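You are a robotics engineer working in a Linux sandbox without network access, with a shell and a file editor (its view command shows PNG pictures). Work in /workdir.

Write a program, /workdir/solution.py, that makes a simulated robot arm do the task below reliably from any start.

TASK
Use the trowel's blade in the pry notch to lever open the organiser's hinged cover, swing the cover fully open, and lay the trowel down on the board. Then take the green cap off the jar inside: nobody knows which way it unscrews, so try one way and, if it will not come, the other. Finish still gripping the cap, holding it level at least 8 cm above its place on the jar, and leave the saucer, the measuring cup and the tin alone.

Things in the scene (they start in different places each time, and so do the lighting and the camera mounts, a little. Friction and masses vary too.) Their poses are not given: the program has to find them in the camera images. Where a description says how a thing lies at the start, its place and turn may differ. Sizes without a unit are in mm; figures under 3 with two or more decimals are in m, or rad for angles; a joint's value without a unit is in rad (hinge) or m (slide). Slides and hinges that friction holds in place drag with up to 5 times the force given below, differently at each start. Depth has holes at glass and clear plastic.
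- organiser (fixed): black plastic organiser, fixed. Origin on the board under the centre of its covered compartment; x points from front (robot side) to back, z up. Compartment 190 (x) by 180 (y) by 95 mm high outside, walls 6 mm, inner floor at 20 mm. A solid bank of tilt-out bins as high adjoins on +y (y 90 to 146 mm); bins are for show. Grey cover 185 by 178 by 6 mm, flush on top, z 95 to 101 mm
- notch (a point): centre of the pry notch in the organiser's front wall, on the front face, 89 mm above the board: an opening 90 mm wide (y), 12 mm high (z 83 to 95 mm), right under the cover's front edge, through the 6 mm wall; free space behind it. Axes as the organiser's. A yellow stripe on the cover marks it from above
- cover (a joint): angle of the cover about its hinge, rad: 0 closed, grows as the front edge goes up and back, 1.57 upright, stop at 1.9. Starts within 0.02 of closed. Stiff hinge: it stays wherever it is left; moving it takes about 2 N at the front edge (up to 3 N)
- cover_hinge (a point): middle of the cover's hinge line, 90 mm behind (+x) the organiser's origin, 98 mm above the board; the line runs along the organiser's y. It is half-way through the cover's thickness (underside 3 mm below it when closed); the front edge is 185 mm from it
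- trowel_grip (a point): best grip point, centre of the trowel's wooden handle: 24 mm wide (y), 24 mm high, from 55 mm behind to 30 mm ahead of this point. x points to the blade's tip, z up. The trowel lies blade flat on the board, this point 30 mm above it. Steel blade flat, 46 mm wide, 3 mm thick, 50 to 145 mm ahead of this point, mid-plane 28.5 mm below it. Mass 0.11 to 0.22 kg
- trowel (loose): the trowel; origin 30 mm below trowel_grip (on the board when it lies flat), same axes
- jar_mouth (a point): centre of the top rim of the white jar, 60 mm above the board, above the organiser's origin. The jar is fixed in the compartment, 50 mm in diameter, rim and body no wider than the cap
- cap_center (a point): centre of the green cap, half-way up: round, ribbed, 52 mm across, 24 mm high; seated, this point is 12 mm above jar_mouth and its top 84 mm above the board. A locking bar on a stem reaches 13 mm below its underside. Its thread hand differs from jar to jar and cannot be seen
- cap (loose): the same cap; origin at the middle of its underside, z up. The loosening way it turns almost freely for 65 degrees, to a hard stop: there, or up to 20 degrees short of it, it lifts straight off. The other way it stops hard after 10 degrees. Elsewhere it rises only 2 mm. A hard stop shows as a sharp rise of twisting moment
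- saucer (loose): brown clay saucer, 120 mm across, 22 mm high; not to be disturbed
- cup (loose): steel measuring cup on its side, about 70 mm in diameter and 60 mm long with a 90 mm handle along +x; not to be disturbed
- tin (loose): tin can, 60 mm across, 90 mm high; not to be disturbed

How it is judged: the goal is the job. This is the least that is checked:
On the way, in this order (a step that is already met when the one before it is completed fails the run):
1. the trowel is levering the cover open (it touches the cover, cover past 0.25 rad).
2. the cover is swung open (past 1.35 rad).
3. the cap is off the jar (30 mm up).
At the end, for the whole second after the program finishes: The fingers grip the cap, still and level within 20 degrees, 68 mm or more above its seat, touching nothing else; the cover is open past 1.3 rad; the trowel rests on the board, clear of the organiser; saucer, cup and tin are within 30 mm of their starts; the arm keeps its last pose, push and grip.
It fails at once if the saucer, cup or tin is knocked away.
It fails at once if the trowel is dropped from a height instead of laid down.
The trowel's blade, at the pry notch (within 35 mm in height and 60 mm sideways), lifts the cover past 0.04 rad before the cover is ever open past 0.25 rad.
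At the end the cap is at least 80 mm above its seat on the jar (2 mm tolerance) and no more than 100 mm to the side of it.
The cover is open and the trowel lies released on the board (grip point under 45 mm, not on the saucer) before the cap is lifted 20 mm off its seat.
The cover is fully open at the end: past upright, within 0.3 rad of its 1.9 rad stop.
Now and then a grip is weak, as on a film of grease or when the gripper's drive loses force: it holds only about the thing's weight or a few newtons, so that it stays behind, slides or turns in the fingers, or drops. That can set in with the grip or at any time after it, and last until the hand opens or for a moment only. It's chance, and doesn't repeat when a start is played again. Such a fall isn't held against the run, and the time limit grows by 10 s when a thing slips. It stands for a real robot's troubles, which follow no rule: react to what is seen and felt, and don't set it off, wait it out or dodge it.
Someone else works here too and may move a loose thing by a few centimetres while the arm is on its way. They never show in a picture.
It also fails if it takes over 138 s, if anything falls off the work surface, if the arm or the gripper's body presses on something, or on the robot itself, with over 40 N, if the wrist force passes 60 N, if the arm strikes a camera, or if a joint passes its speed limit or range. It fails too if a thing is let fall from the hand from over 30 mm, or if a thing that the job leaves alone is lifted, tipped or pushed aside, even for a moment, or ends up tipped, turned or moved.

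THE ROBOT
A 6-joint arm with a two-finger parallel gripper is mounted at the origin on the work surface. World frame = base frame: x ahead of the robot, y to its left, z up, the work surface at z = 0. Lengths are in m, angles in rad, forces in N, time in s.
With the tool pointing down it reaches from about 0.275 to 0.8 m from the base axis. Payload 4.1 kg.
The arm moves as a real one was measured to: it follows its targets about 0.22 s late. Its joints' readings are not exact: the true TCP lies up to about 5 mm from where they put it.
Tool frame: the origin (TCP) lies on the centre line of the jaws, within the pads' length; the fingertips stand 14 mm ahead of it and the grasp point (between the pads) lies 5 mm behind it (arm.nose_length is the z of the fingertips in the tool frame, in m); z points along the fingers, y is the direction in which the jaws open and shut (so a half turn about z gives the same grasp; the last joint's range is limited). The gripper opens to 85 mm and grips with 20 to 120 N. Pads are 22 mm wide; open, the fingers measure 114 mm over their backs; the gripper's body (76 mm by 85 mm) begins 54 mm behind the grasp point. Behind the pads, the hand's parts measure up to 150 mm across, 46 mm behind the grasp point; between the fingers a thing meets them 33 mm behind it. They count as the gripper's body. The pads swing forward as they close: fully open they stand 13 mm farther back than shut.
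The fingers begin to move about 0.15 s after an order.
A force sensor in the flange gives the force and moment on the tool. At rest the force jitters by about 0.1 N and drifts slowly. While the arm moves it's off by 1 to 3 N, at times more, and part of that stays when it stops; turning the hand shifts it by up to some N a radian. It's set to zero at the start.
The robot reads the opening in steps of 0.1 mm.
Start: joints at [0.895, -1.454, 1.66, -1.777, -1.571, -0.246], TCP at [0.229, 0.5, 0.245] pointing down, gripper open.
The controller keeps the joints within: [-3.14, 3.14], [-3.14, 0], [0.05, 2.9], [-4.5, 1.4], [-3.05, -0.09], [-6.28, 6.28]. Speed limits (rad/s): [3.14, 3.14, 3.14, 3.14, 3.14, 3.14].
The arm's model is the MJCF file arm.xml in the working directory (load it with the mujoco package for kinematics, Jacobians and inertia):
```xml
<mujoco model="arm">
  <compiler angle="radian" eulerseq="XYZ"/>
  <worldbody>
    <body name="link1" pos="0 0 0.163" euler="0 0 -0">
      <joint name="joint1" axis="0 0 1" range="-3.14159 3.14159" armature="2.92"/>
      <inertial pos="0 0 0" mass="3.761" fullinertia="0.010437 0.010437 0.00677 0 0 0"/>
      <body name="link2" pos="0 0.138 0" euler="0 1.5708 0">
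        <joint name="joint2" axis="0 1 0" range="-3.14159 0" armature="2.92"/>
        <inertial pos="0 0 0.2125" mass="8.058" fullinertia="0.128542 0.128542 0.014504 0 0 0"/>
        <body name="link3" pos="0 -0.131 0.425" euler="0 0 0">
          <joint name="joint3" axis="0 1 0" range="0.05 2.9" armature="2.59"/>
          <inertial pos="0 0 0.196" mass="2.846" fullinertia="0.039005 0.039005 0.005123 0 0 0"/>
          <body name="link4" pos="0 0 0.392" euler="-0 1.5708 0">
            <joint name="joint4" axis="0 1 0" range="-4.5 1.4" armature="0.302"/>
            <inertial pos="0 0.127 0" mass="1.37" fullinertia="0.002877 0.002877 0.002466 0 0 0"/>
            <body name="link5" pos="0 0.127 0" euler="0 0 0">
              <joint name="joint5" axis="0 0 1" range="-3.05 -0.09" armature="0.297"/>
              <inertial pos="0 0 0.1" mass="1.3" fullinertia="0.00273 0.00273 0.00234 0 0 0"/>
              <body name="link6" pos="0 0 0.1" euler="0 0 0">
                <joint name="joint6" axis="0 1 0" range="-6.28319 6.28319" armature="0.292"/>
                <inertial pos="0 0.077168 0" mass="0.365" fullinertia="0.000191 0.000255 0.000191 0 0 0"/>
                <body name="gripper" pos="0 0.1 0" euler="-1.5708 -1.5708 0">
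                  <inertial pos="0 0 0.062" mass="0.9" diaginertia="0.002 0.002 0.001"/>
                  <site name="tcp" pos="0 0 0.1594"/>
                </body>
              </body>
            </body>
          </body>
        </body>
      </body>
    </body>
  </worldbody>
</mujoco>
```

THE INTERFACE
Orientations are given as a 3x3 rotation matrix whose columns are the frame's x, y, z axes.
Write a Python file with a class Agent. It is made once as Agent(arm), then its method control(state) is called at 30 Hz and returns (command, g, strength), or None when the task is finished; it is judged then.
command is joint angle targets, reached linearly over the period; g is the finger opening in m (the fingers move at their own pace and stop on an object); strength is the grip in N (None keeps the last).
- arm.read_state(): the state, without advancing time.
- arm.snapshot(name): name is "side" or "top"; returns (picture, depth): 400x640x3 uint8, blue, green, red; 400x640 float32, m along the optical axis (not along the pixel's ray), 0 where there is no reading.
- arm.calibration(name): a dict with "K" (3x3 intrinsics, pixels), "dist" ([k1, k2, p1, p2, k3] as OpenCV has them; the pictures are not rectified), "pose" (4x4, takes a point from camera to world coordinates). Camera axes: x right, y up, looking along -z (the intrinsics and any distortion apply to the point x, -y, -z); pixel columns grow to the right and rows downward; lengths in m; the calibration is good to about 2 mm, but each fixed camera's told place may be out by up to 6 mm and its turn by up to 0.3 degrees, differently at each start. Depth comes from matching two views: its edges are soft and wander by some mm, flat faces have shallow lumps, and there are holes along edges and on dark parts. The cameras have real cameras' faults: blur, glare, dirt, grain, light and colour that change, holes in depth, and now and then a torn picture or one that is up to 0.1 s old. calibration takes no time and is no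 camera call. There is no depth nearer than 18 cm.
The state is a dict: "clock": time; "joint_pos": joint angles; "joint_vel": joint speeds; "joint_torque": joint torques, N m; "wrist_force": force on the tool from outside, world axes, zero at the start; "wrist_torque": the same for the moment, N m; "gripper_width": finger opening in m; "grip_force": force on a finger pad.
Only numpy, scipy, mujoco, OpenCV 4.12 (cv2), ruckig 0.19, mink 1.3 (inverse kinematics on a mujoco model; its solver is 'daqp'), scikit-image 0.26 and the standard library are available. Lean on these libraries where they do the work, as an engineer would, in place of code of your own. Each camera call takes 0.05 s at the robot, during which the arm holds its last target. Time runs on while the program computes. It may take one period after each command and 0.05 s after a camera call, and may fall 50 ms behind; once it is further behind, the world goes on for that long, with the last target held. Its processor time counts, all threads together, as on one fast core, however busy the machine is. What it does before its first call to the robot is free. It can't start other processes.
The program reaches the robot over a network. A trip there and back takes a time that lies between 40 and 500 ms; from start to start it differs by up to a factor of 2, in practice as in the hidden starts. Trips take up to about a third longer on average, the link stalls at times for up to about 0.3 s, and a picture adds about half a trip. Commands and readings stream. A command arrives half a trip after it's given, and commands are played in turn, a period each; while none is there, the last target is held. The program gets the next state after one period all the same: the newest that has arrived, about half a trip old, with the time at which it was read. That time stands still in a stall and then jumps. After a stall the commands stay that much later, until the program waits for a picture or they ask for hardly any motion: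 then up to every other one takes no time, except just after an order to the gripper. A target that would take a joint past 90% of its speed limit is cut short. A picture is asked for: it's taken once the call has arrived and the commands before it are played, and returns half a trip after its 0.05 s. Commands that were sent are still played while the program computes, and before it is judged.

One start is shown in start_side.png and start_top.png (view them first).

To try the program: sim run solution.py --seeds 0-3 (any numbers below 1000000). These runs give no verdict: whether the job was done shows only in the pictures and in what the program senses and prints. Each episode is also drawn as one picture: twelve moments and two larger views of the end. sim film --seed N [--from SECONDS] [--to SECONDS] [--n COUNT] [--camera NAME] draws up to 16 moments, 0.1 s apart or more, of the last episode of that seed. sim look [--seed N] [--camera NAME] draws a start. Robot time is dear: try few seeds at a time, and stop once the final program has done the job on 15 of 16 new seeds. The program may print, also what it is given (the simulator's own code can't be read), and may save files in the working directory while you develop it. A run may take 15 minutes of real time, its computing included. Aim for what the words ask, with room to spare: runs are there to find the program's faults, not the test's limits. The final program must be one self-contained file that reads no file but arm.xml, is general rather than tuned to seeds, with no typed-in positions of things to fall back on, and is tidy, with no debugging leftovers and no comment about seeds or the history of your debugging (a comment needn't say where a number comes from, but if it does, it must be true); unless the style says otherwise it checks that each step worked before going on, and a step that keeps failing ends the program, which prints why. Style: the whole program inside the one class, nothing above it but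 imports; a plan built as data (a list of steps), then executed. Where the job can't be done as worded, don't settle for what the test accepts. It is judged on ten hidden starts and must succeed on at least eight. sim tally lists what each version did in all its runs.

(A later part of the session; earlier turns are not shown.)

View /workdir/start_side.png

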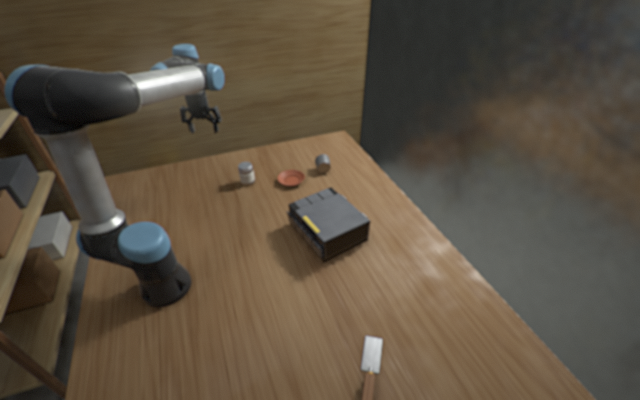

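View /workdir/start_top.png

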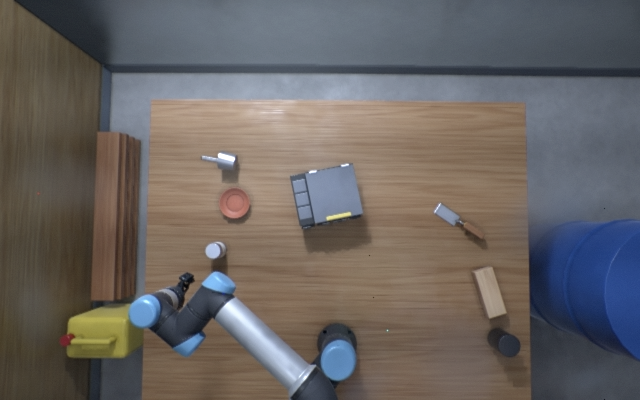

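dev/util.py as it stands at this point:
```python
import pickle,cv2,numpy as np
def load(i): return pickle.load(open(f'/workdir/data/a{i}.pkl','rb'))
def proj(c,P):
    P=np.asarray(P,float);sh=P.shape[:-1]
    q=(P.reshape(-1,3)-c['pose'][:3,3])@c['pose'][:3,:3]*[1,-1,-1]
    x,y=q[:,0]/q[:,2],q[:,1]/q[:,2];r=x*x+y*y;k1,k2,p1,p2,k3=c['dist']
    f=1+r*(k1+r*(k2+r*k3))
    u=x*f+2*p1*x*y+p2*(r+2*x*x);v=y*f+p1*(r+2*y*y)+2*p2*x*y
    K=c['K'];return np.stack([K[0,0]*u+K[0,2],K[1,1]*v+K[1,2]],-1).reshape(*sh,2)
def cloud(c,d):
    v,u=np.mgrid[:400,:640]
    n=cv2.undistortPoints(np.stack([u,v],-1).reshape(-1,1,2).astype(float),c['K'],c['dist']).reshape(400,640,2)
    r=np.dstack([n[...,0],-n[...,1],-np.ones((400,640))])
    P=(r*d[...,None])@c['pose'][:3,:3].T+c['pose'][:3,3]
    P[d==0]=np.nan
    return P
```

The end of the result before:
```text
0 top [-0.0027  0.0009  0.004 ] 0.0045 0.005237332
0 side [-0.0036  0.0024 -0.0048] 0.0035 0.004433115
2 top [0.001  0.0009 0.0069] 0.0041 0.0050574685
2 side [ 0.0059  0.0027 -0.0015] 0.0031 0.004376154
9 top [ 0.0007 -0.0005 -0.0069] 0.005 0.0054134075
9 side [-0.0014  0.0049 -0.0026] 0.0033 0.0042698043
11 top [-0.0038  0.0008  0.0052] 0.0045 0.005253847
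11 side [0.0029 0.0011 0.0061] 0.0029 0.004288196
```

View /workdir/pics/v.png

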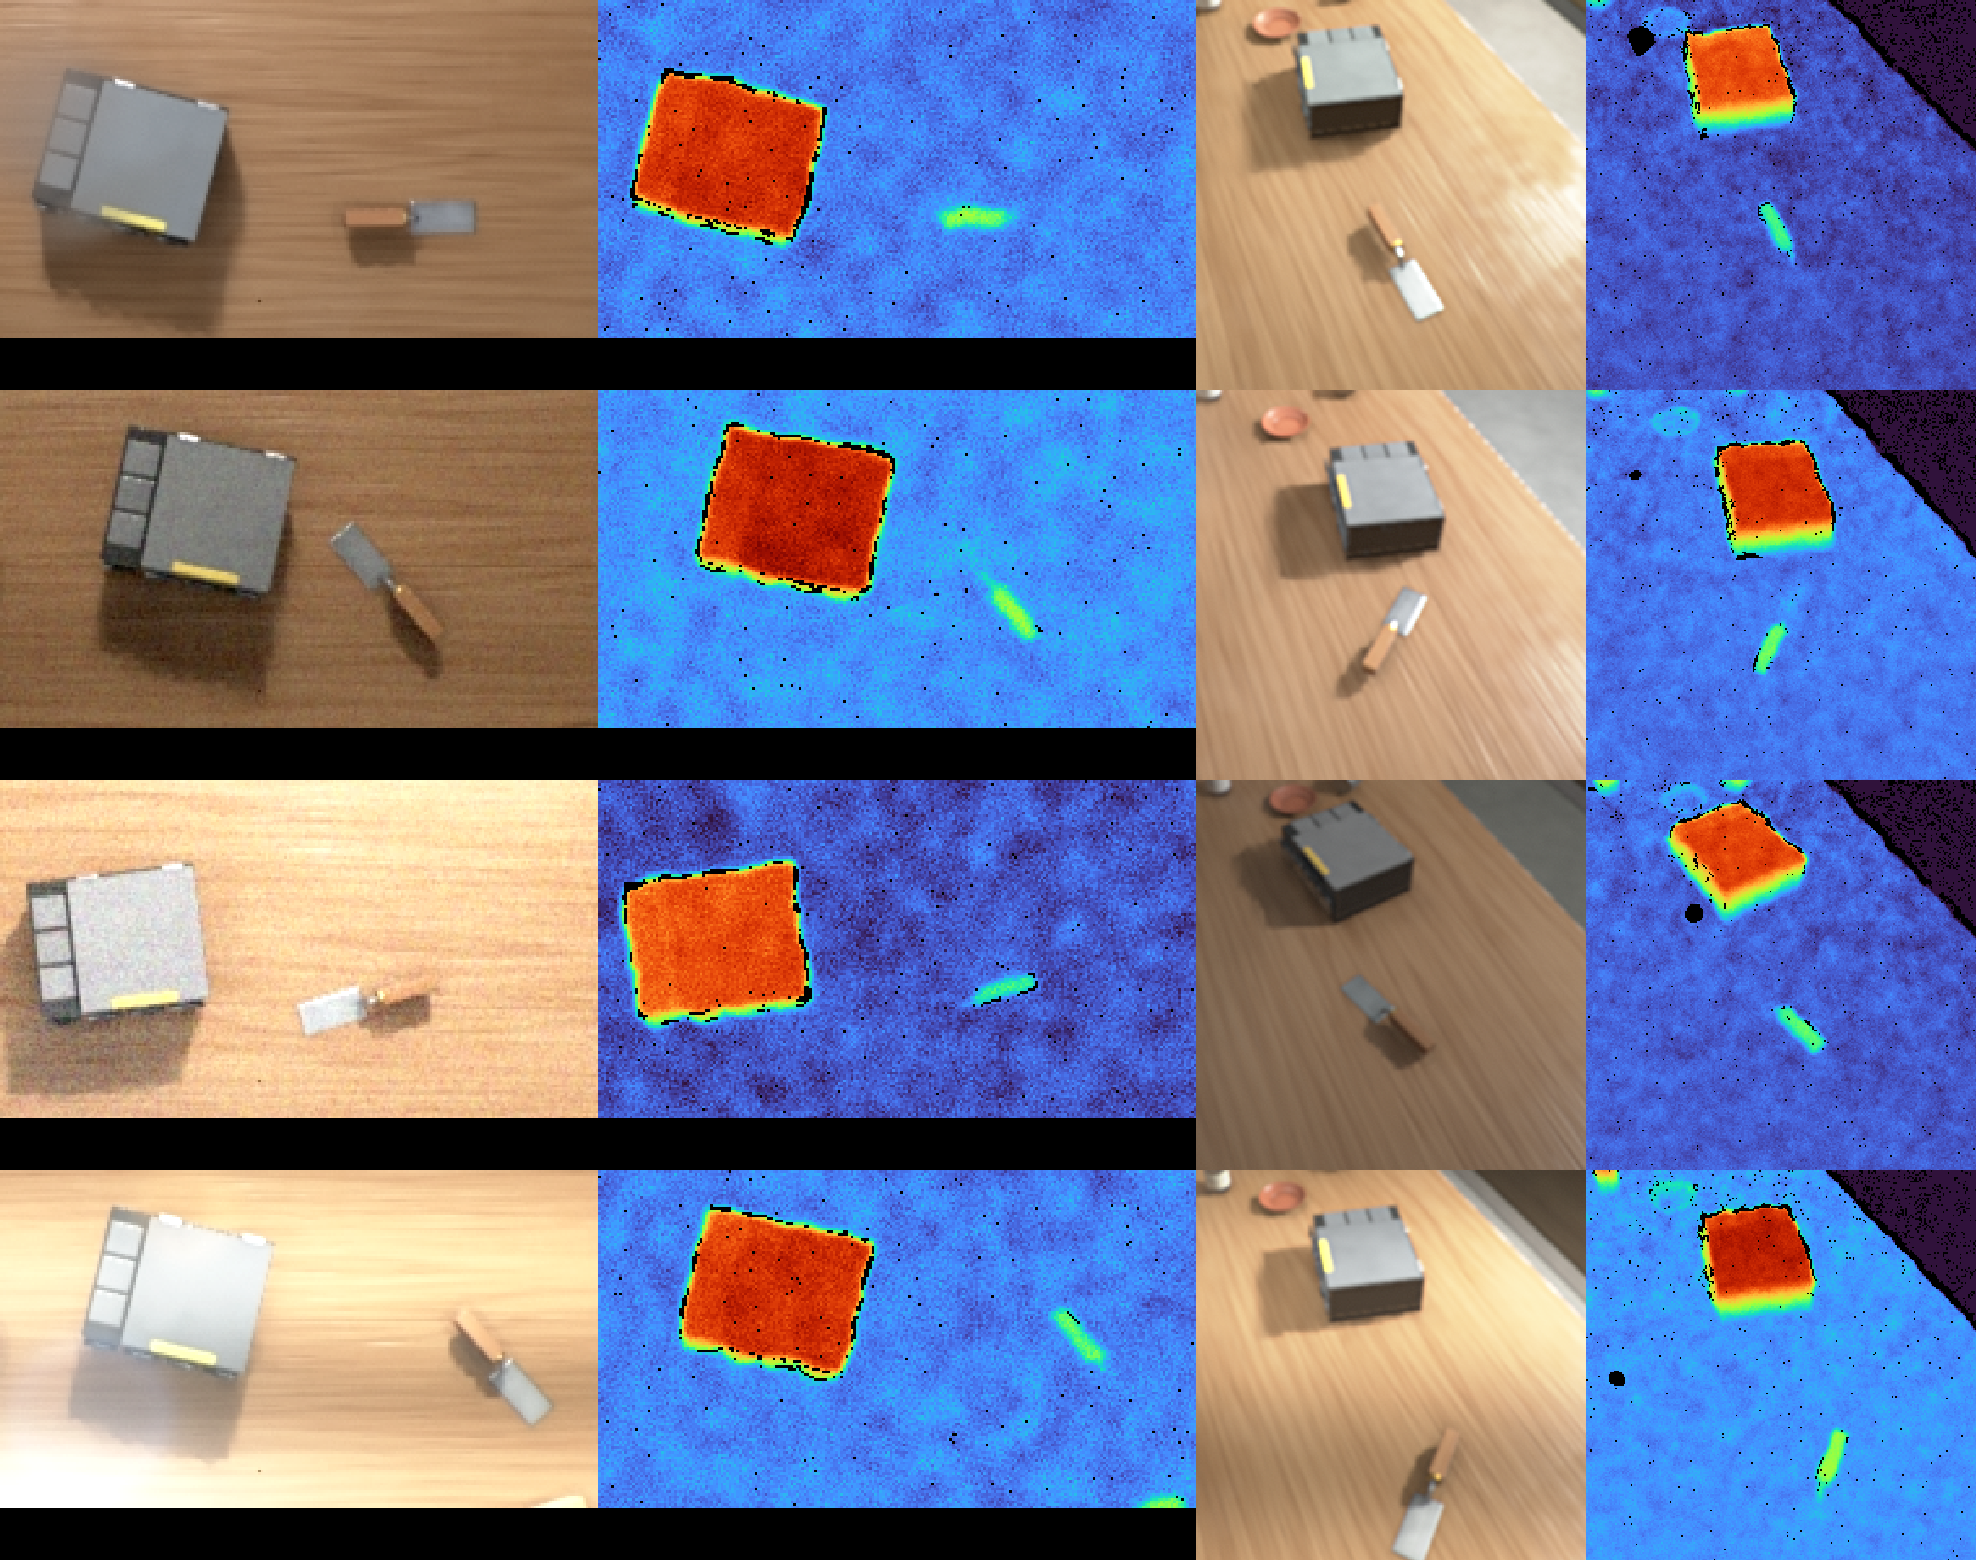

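```bash
cd /workdir; cat >> dev/util.py <<'E'
from scipy.spatial.transform import Rotation as Rot
def level(c,d):
    c=dict(c);P=cloud(c,d).reshape(-1,3);P=P[(abs(P[:,2])<.03)&(P[:,0]>.1)&(P[:,0]<.85)&(abs(P[:,1])<.65)]
    m=np.ones(len(P),bool);A=np.c_[P[:,:2],np.ones(len(P))]
    for _ in range(3):
        co=np.linalg.lstsq(A[m],P[m,2],rcond=None)[0];m=abs(A@co-P[:,2])<.01
    T=c['pose'].copy();T[:3,:3]=Rot.from_rotvec([-co[1],co[0],0]).as_matrix()@T[:3,:3];T[2,3]-=co@[T[0,3],T[1,3],1]
    c['pose']=T;return c,co@[T[0,3],T[1,3],1]
E
cat > dev/org.py <<'E'
from util import *
from scipy import ndimage as ni
rows=[]
for i in range(12):
    D=load(i);out=[];row=[]
    for n in('top','side'):
        im=np.mean([x[0] for x in D[n]],0).astype(np.uint8);d=D[n][0][1]
        c,dz=level(D['cal'][n],d)
        for cc in(D['cal'][n],c):
            P=cloud(cc,d);m=(P[...,2]>.075)&(P[...,2]<.125)&(P[...,0]>.25)
            l,k=ni.label(m);b=np.argmax(np.bincount(l.ravel())[1:])+1
            Q=P[l==b]
            best=min((np.prod(np.diff(np.percentile(Q[:,:2]@Rot.from_euler('z',a).as_matrix()[:2,:2],[1,99],axis=0),axis=0)),a) for a in np.arange(-.6,.6,.005))[1]
            R=Rot.from_euler('z',best).as_matrix();e=np.percentile(Q@R,[1,99],axis=0)
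            o=R@[e[:,0].mean(),e[:,1].mean()-.028,0]
            out.append((o,best,e[1]-e[0]))
        if n=='top': o0,R0=o,R
        g=np.stack(np.meshgrid(np.arange(.16,-.13,-.001),np.arange(.12,-.17,-.001))[::-1]+(np.full((290,290),.101),),-1)
        uv=proj(c,g@R0.T+o0).astype(np.float32);a=cv2.remap(im,uv,None,cv2.INTER_CUBIC)
        a=(255*(a/max(1,a.max()))**.6).astype(np.uint8)
        cv2.rectangle(a,(70,25),(250,215),(0,0,255),1);row.append(a)
    rows.append(np.hstack(row))
    print(i,out[1][0][:2].round(3),round(out[1][1],3),'size',out[1][2][:2].round(3),out[3][2][:2].round(3),'raw diff',((out[2][0]-out[0][0])[:2]*1e3).round(1),'lev diff',((out[3][0]-out[1][0])[:2]*1e3).round(1),round(out[3][1]-out[1][1],3))
cv2.imwrite('/workdir/pics/v.png',np.vstack([np.hstack(rows[i:i+3]) for i in range(0,12,3)]))
E
python dev/org.py; sim look --seed 1 --camera foo
```

View /workdir/pics/v.png

```text
Traceback (most recent call last):
  File "/workdir/dev/org.py", line 18, in <module>
    g=np.stack(np.meshgrid(np.arange(.16,-.13,-.001),np.arange(.12,-.17,-.001))[::-1]+(np.full((290,290),.101),),-1)
ValueError: all input arrays must have the same shape
refused: cameras: side, top
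```

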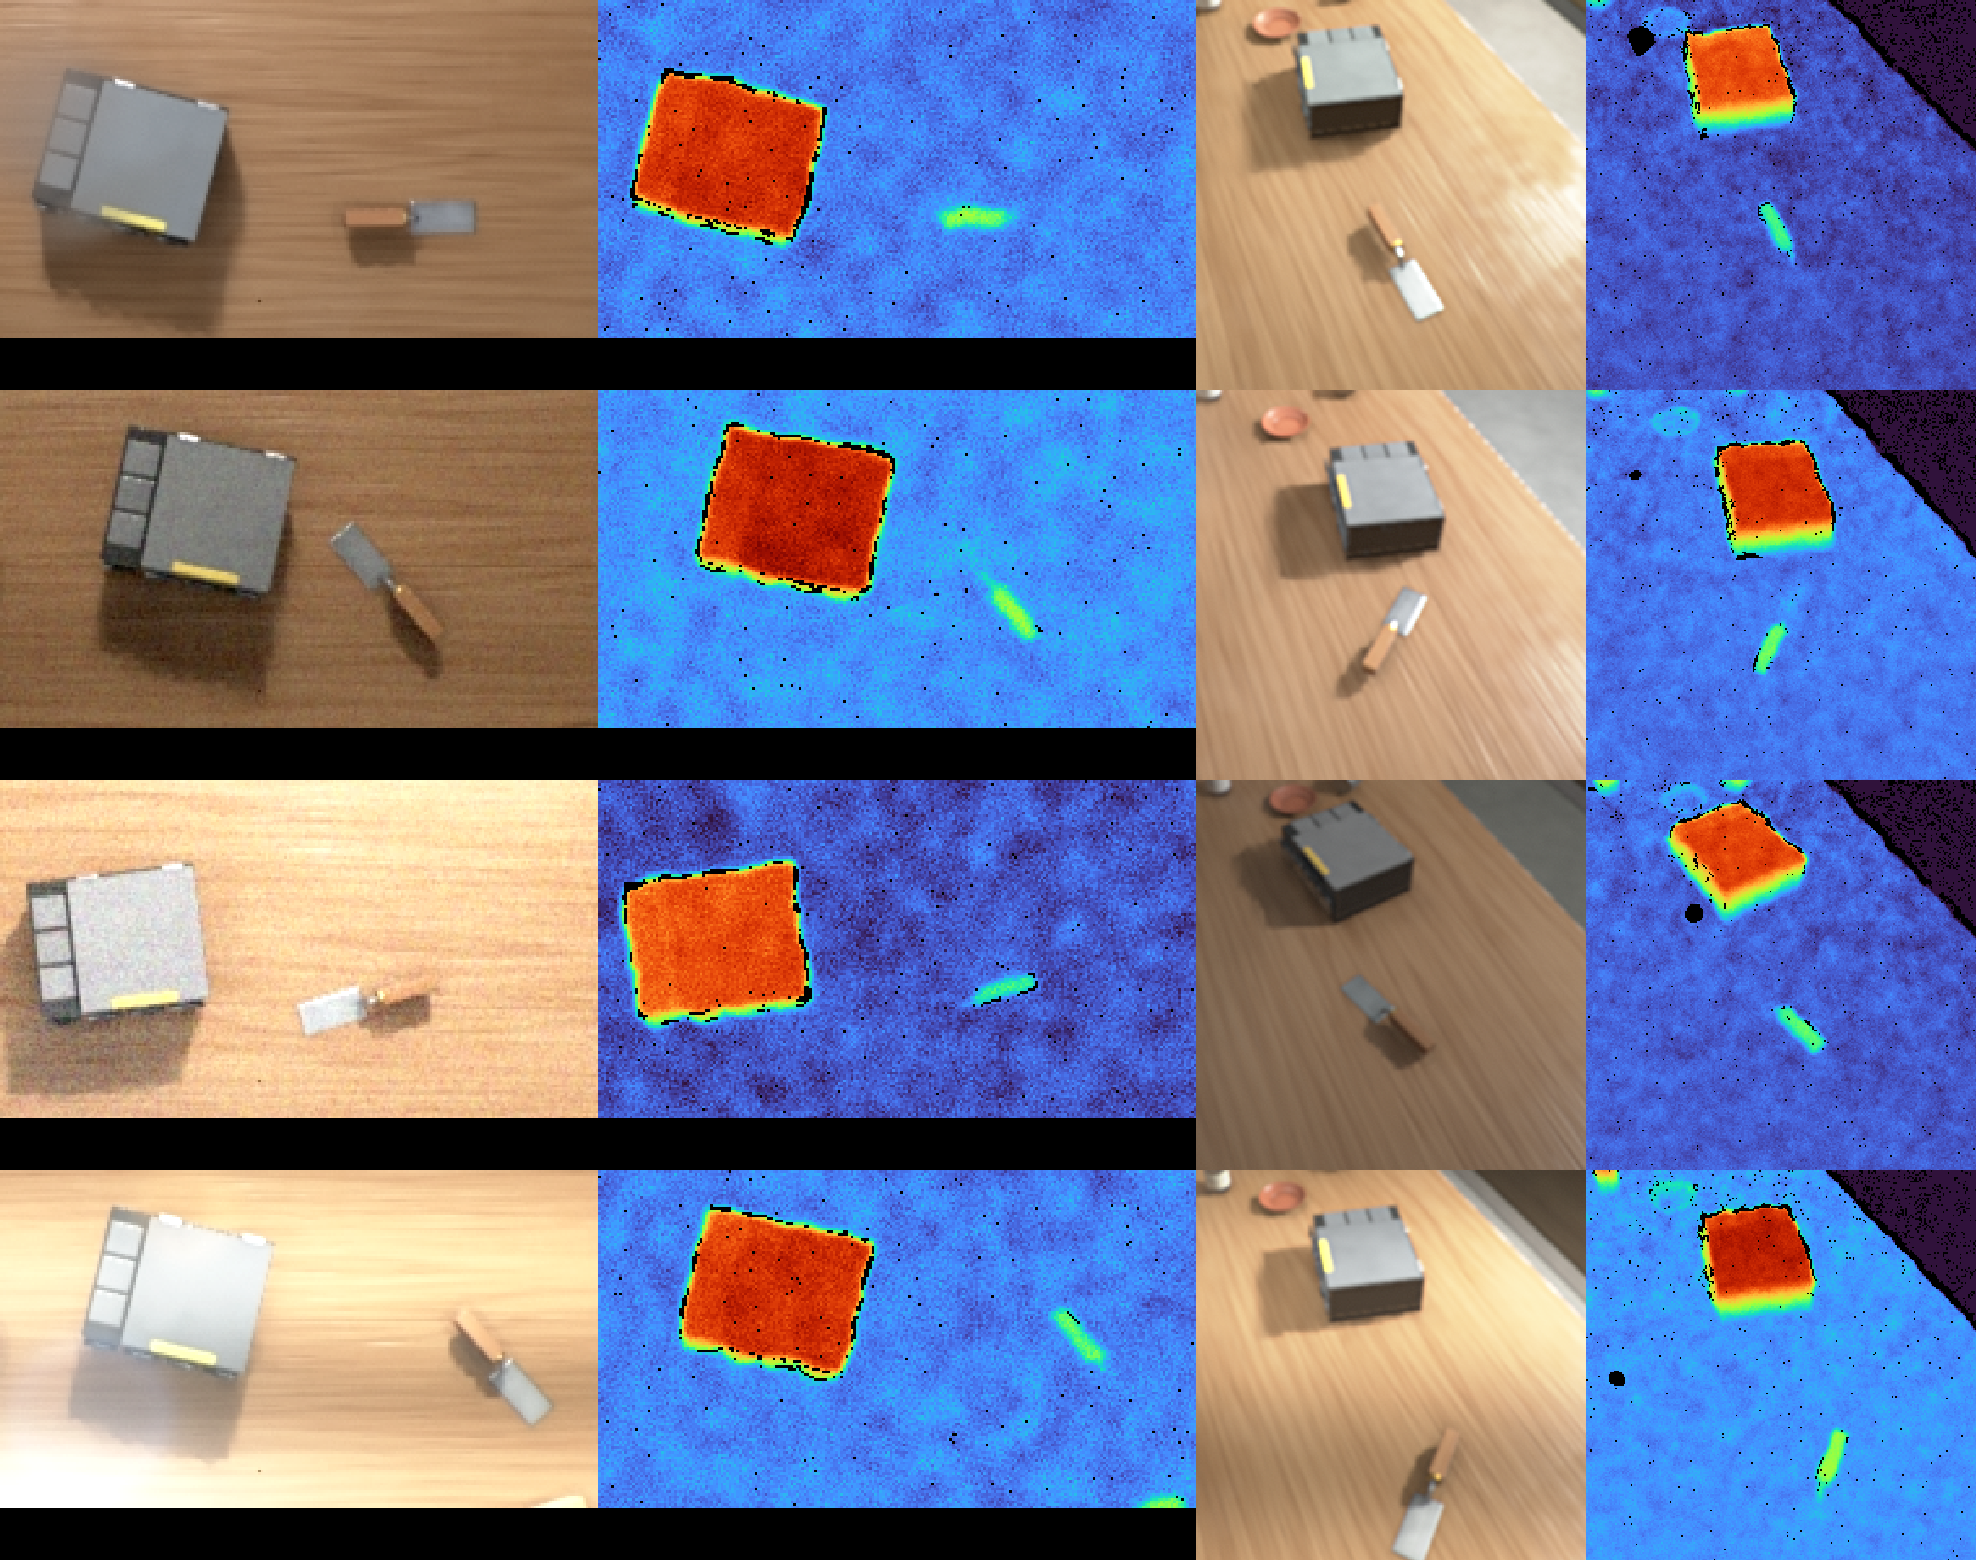

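```bash
cd /workdir; sed -i 's/np.arange(.16,-.13,-.001),np.arange(.12,-.17,-.001)/.16-np.arange(290)*.001,.12-np.arange(290)*.001/' dev/org.py; python dev/org.py
```

View /workdir/pics/v.png

```text
0 [0.562 0.022] -0.245 size [0.182 0.225] [0.181 0.237] raw diff [-2.9 -3.5] lev diff [-2.4 -0.6] 0.005
1 [0.562 0.128] 0.21 size [0.185 0.226] [0.021 0.912] raw diff [880.6 136.2] lev diff [ 880.4 -142. ] -0.21
2 [ 0.597 -0.046] -0.215 size [0.186 0.225] [0.185 0.24 ] raw diff [4.1 1.7] lev diff [1.1 1. ] 0.0
3 [ 0.541 -0.015] 0.025 size [0.185 0.227] [0.348 2.321] raw diff [1041.9  542.3] lev diff [1028.4  823.4] 0.12
4 [ 0.6  -0.03] -0.215 size [0.184 0.226] [0.186 0.236] raw diff [-1.3 -3.6] lev diff [-0.4 -2.1] 0.005
5 [0.553 0.132] -0.11 size [0.181 0.224] [0.036 1.83 ] raw diff [1253.1  547.8] lev diff [1249.8  555.1] 0.115
6 [0.545 0.042] -0.085 size [0.181 0.221] [0.023 2.55 ] raw diff [801.3 703.8] lev diff [801.2 701.1] 0.085
7 [0.554 0.051] -0.13 size [0.182 0.223] [0.036 1.968] raw diff [-5.2  4.4] lev diff [1325.   726.9] 0.135
8 [ 0.626 -0.001] 0.17 size [0.186 0.225] [0.022 2.105] raw diff [726.4 499.3] lev diff [725.9 496.5] -0.17
9 [0.575 0.055] 0.125 size [0.184 0.229] [1.635 1.556] raw diff [716.7 641. ] lev diff [719.5 633.1] -0.125
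10 [0.621 0.018] -0.175 size [0.185 0.223] [0.183 0.237] raw diff [1.  2.1] lev diff [-4.4  2.5] 0.01
11 [ 0.587 -0.027] -0.225 size [0.183 0.227] [0.976 2.091] raw diff [850.6 752. ] lev diff [849.  754.6] 0.82
```

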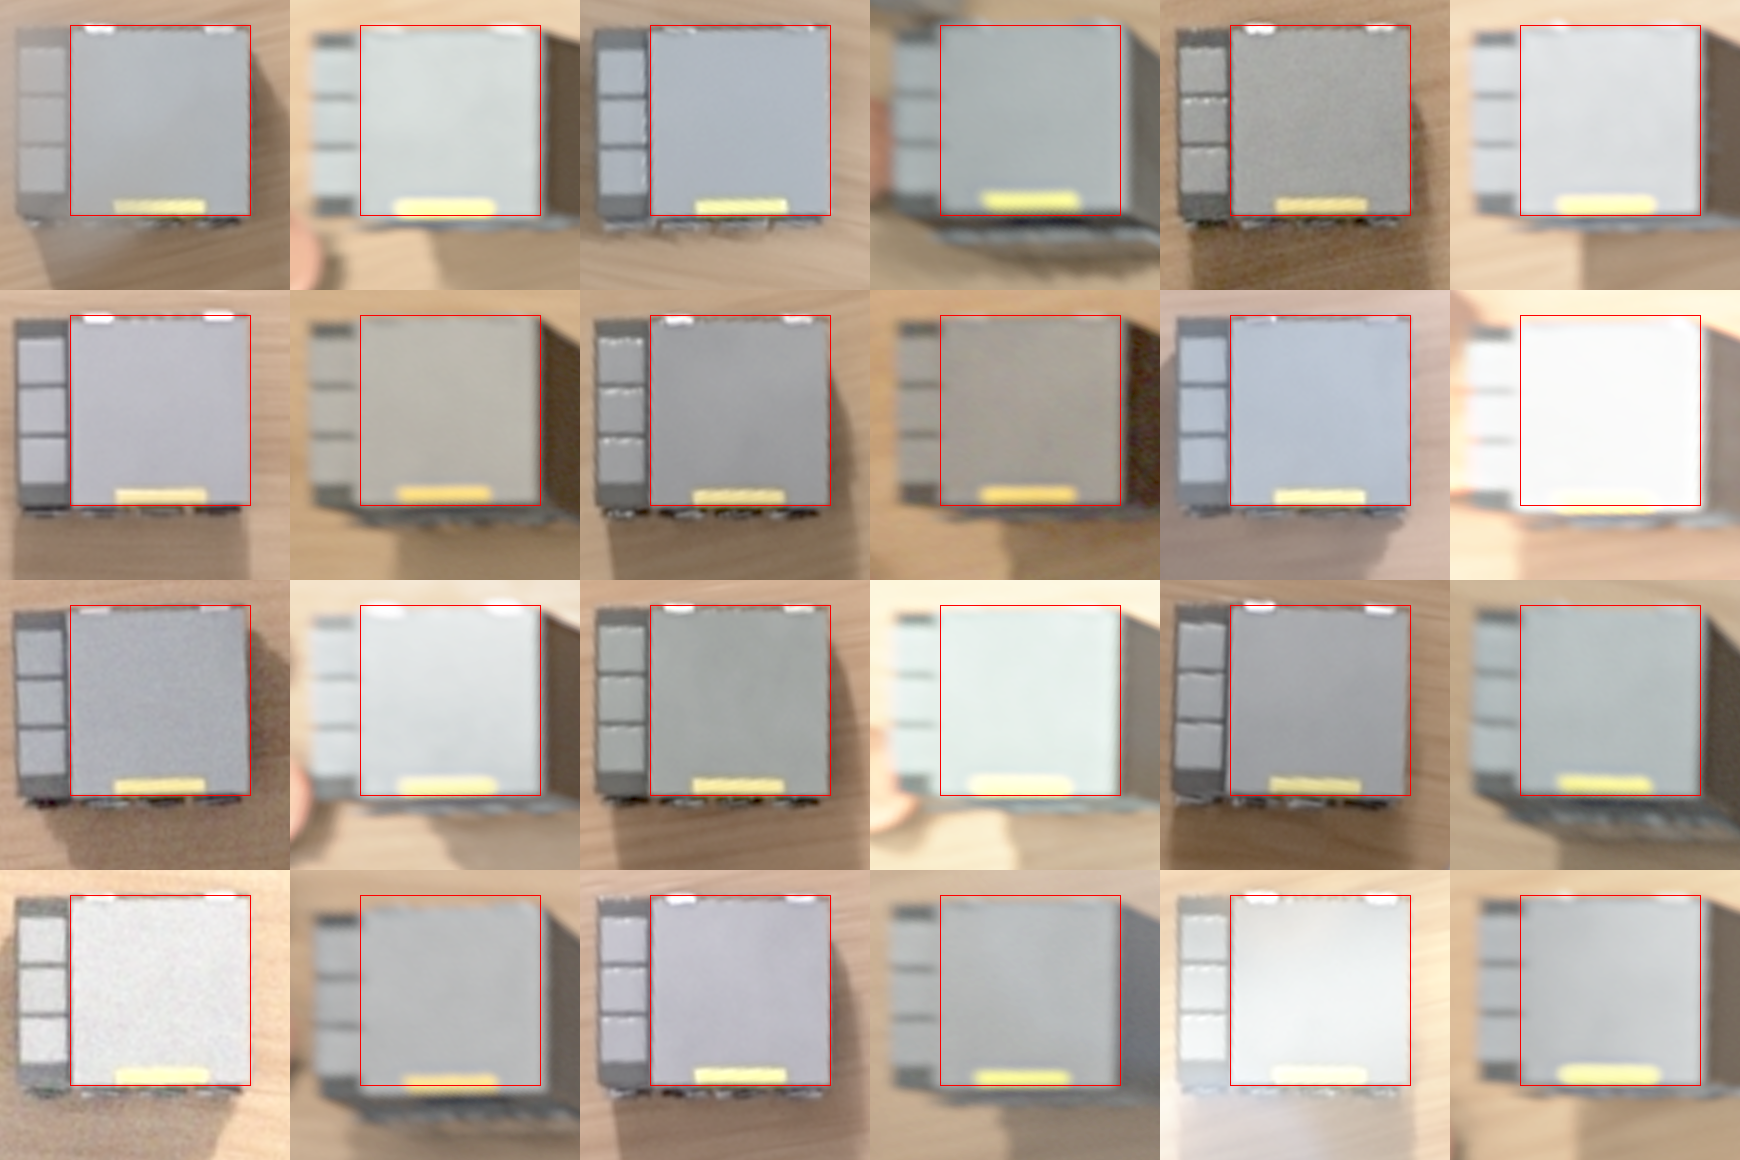

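```bash
cd /workdir; cat > dev/tr.py <<'E'
from util import *
from scipy import ndimage as ni
rows=[]
for i in range(12):
    D=load(i);row=[];o0=None
    for n in('top','side'):
        im,d=D[n][0]
        c,dz=level(D['cal'][n],d);P=cloud(c,d)
        r=np.hypot(P[...,0],P[...,1]);m=(P[...,2]>.02)&(r>.2)&(r<.85)&(P[...,0]>0)
        l,k=ni.label(m)
        for j,s in enumerate(ni.find_objects(l)):
            Q=P[s][l[s]==j+1]
            if len(Q)<30 or len(Q)>2500: continue
            w,v=np.linalg.eigh(np.cov(Q[:,:2].T));L=np.sqrt(12*w);h=np.percentile(Q[:,2],90)
            if h<.07: print(i,n,len(Q),Q.mean(0).round(3),L.round(3),h.round(3),round(np.arctan(v[1,1]/v[0,1]),2))
            if .03<h<.055 and L[0]<.04 and .07<L[1]<.14 and o0 is None: o0=Q.mean(0)*[1,1,0];R0=Rot.from_euler('z',np.arctan2(v[1,1],v[0,1])).as_matrix()
        g=np.stack(np.meshgrid(np.arange(-190,190)*.001,np.arange(-60,60)*-.001)+(np.full((120,380),.003),),-1)
        uv=proj(c,g@R0.T+o0).astype(np.float32);a=cv2.remap(im,uv,None,cv2.INTER_CUBIC).astype(float)
        ch=(a[...,0]-a[...,2])/(a[...,0]+a[...,2]+10);ch=(ch-np.median(ch))/-np.median(ch)
        row+= [(255*(a/a.max())**.7).astype(np.uint8),np.dstack([np.clip(ch*150+60,0,255).astype(np.uint8)]*3)]
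    rows.append(np.hstack(row))
cv2.imwrite('/workdir/pics/v.png',np.vstack(rows))
E
python dev/tr.py
```

View /workdir/pics/v.png

```text
0 top 267 [0.722 0.401 0.053] [0.046 0.07 ] 0.069 -1.15
0 top 178 [ 0.485 -0.305  0.035] [0.027 0.094] 0.045 -1.55
0 top 1020 [ 0.202 -0.576  0.035] [0.078 0.185] 0.042 0.29
0 side 165 [0.718 0.393 0.048] [0.053 0.057] 0.066 -0.57
0 side 275 [ 0.486 -0.31   0.036] [0.027 0.094] 0.044 1.56
1 top 172 [ 0.413 -0.416  0.034] [0.028 0.091] 0.043 -1.17
1 top 992 [ 0.193 -0.578  0.037] [0.077 0.186] 0.044 0.31
1 side 212 [0.706 0.359 0.047] [0.058 0.082] 0.063 -1.3
1 side 402 [ 0.415 -0.419  0.038] [0.031 0.092] 0.044 -1.29
2 top 328 [0.7   0.425 0.054] [0.058 0.075] 0.068 -1.34
2 top 155 [ 0.464 -0.328  0.034] [0.026 0.084] 0.042 0.65
2 top 954 [ 0.201 -0.576  0.037] [0.07  0.178] 0.044 0.33
2 side 175 [0.699 0.417 0.05 ] [0.056 0.059] 0.068 -0.96
2 side 257 [ 0.464 -0.329  0.036] [0.024 0.093] 0.042 0.76
3 top 355 [0.675 0.427 0.052] [0.068 0.075] 0.066 1.51
3 top 173 [ 0.466 -0.334  0.034] [0.025 0.103] 0.044 1.31
3 top 1038 [ 0.202 -0.579  0.038] [0.08  0.185] 0.044 0.32
3 side 193 [0.669 0.422 0.049] [0.059 0.085] 0.066 1.38
3 side 285 [ 0.465 -0.33   0.037] [0.025 0.096] 0.043 1.29
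4 top 223 [0.724 0.402 0.054] [0.042 0.067] 0.068 -1.17
4 top 141 [ 0.46  -0.331  0.032] [0.023 0.091] 0.04 -1.27
4 top 961 [ 0.194 -0.576  0.037] [0.074 0.185] 0.044 0.28
4 side 160 [0.722 0.388 0.048] [0.044 0.059] 0.063 -0.52
4 side 318 [ 0.461 -0.335  0.036] [0.031 0.09 ] 0.044 -1.26
5 top 265 [0.722 0.392 0.053] [0.055 0.065] 0.067 -1.47
5 top 137 [ 0.466 -0.516  0.033] [0.022 0.096] 0.042 1.45
5 top 1010 [ 0.199 -0.577  0.038] [0.078 0.185] 0.045 0.33
5 side 150 [0.716 0.382 0.046] [0.05  0.062] 0.062 0.59
5 side 432 [ 0.466 -0.515  0.037] [0.028 0.097] 0.043 1.51
6 top 349 [0.7   0.386 0.054] [0.064 0.073] 0.069 1.02
6 top 149 [ 0.534 -0.477  0.034] [0.024 0.087] 0.043 -1.15
6 top 1024 [ 0.202 -0.574  0.038] [0.077 0.18 ] 0.045 0.29
6 side 184 [0.697 0.375 0.046] [0.061 0.073] 0.064 0.49
6 side 40 [0.499 0.401 0.022] [0.023 0.056] 0.025 -0.06
6 side 423 [ 0.53  -0.478  0.036] [0.03  0.092] 0.043 -1.27
7 top 341 [0.648 0.412 0.053] [0.066 0.071] 0.067 0.67
7 top 187 [ 0.421 -0.215  0.035] [0.029 0.089] 0.044 -0.23
7 top 1029 [ 0.198 -0.58   0.036] [0.076 0.182] 0.043 0.33
7 side 191 [0.647 0.409 0.045] [0.055 0.084] 0.061 0.61
7 side 271 [ 0.42  -0.215  0.036] [0.032 0.087] 0.043 -0.24
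8 top 308 [0.694 0.392 0.053] [0.062 0.071] 0.069 0.77
8 top 169 [ 0.397 -0.294  0.035] [0.027 0.091] 0.043 1.0
8 top 962 [ 0.199 -0.578  0.036] [0.077 0.179] 0.043 0.32
8 side 195 [0.689 0.381 0.044] [0.06  0.074] 0.059 0.42
8 side 306 [ 0.395 -0.304  0.037] [0.025 0.103] 0.044 1.05
9 top 280 [0.702 0.375 0.051] [0.055 0.069] 0.067 -0.4
9 top 140 [ 0.514 -0.335  0.033] [0.022 0.088] 0.042 -1.25
9 top 1070 [ 0.204 -0.573  0.037] [0.079 0.187] 0.043 0.31
9 side 209 [0.691 0.365 0.046] [0.062 0.082] 0.063 0.69
9 side 328 [ 0.504 -0.338  0.037] [0.029 0.097] 0.045 -1.29
10 top 314 [0.676 0.381 0.051] [0.064 0.067] 0.065 -0.0
10 top 186 [ 0.57  -0.265  0.032] [0.028 0.098] 0.04 -1.15
10 top 1058 [ 0.202 -0.575  0.039] [0.078 0.181] 0.046 0.31
10 side 210 [0.674 0.382 0.048] [0.061 0.096] 0.066 1.18
10 side 311 [ 0.567 -0.264  0.035] [0.035 0.093] 0.041 -1.12
11 top 278 [0.709 0.415 0.054] [0.055 0.065] 0.069 -1.08
11 top 158 [ 0.527 -0.444  0.032] [0.025 0.095] 0.039 0.71
11 top 978 [ 0.201 -0.574  0.038] [0.074 0.189] 0.045 0.3
11 side 176 [0.705 0.402 0.046] [0.057 0.061] 0.064 -0.95
11 side 319 [ 0.524 -0.446  0.036] [0.024 0.099] 0.043 0.75
```

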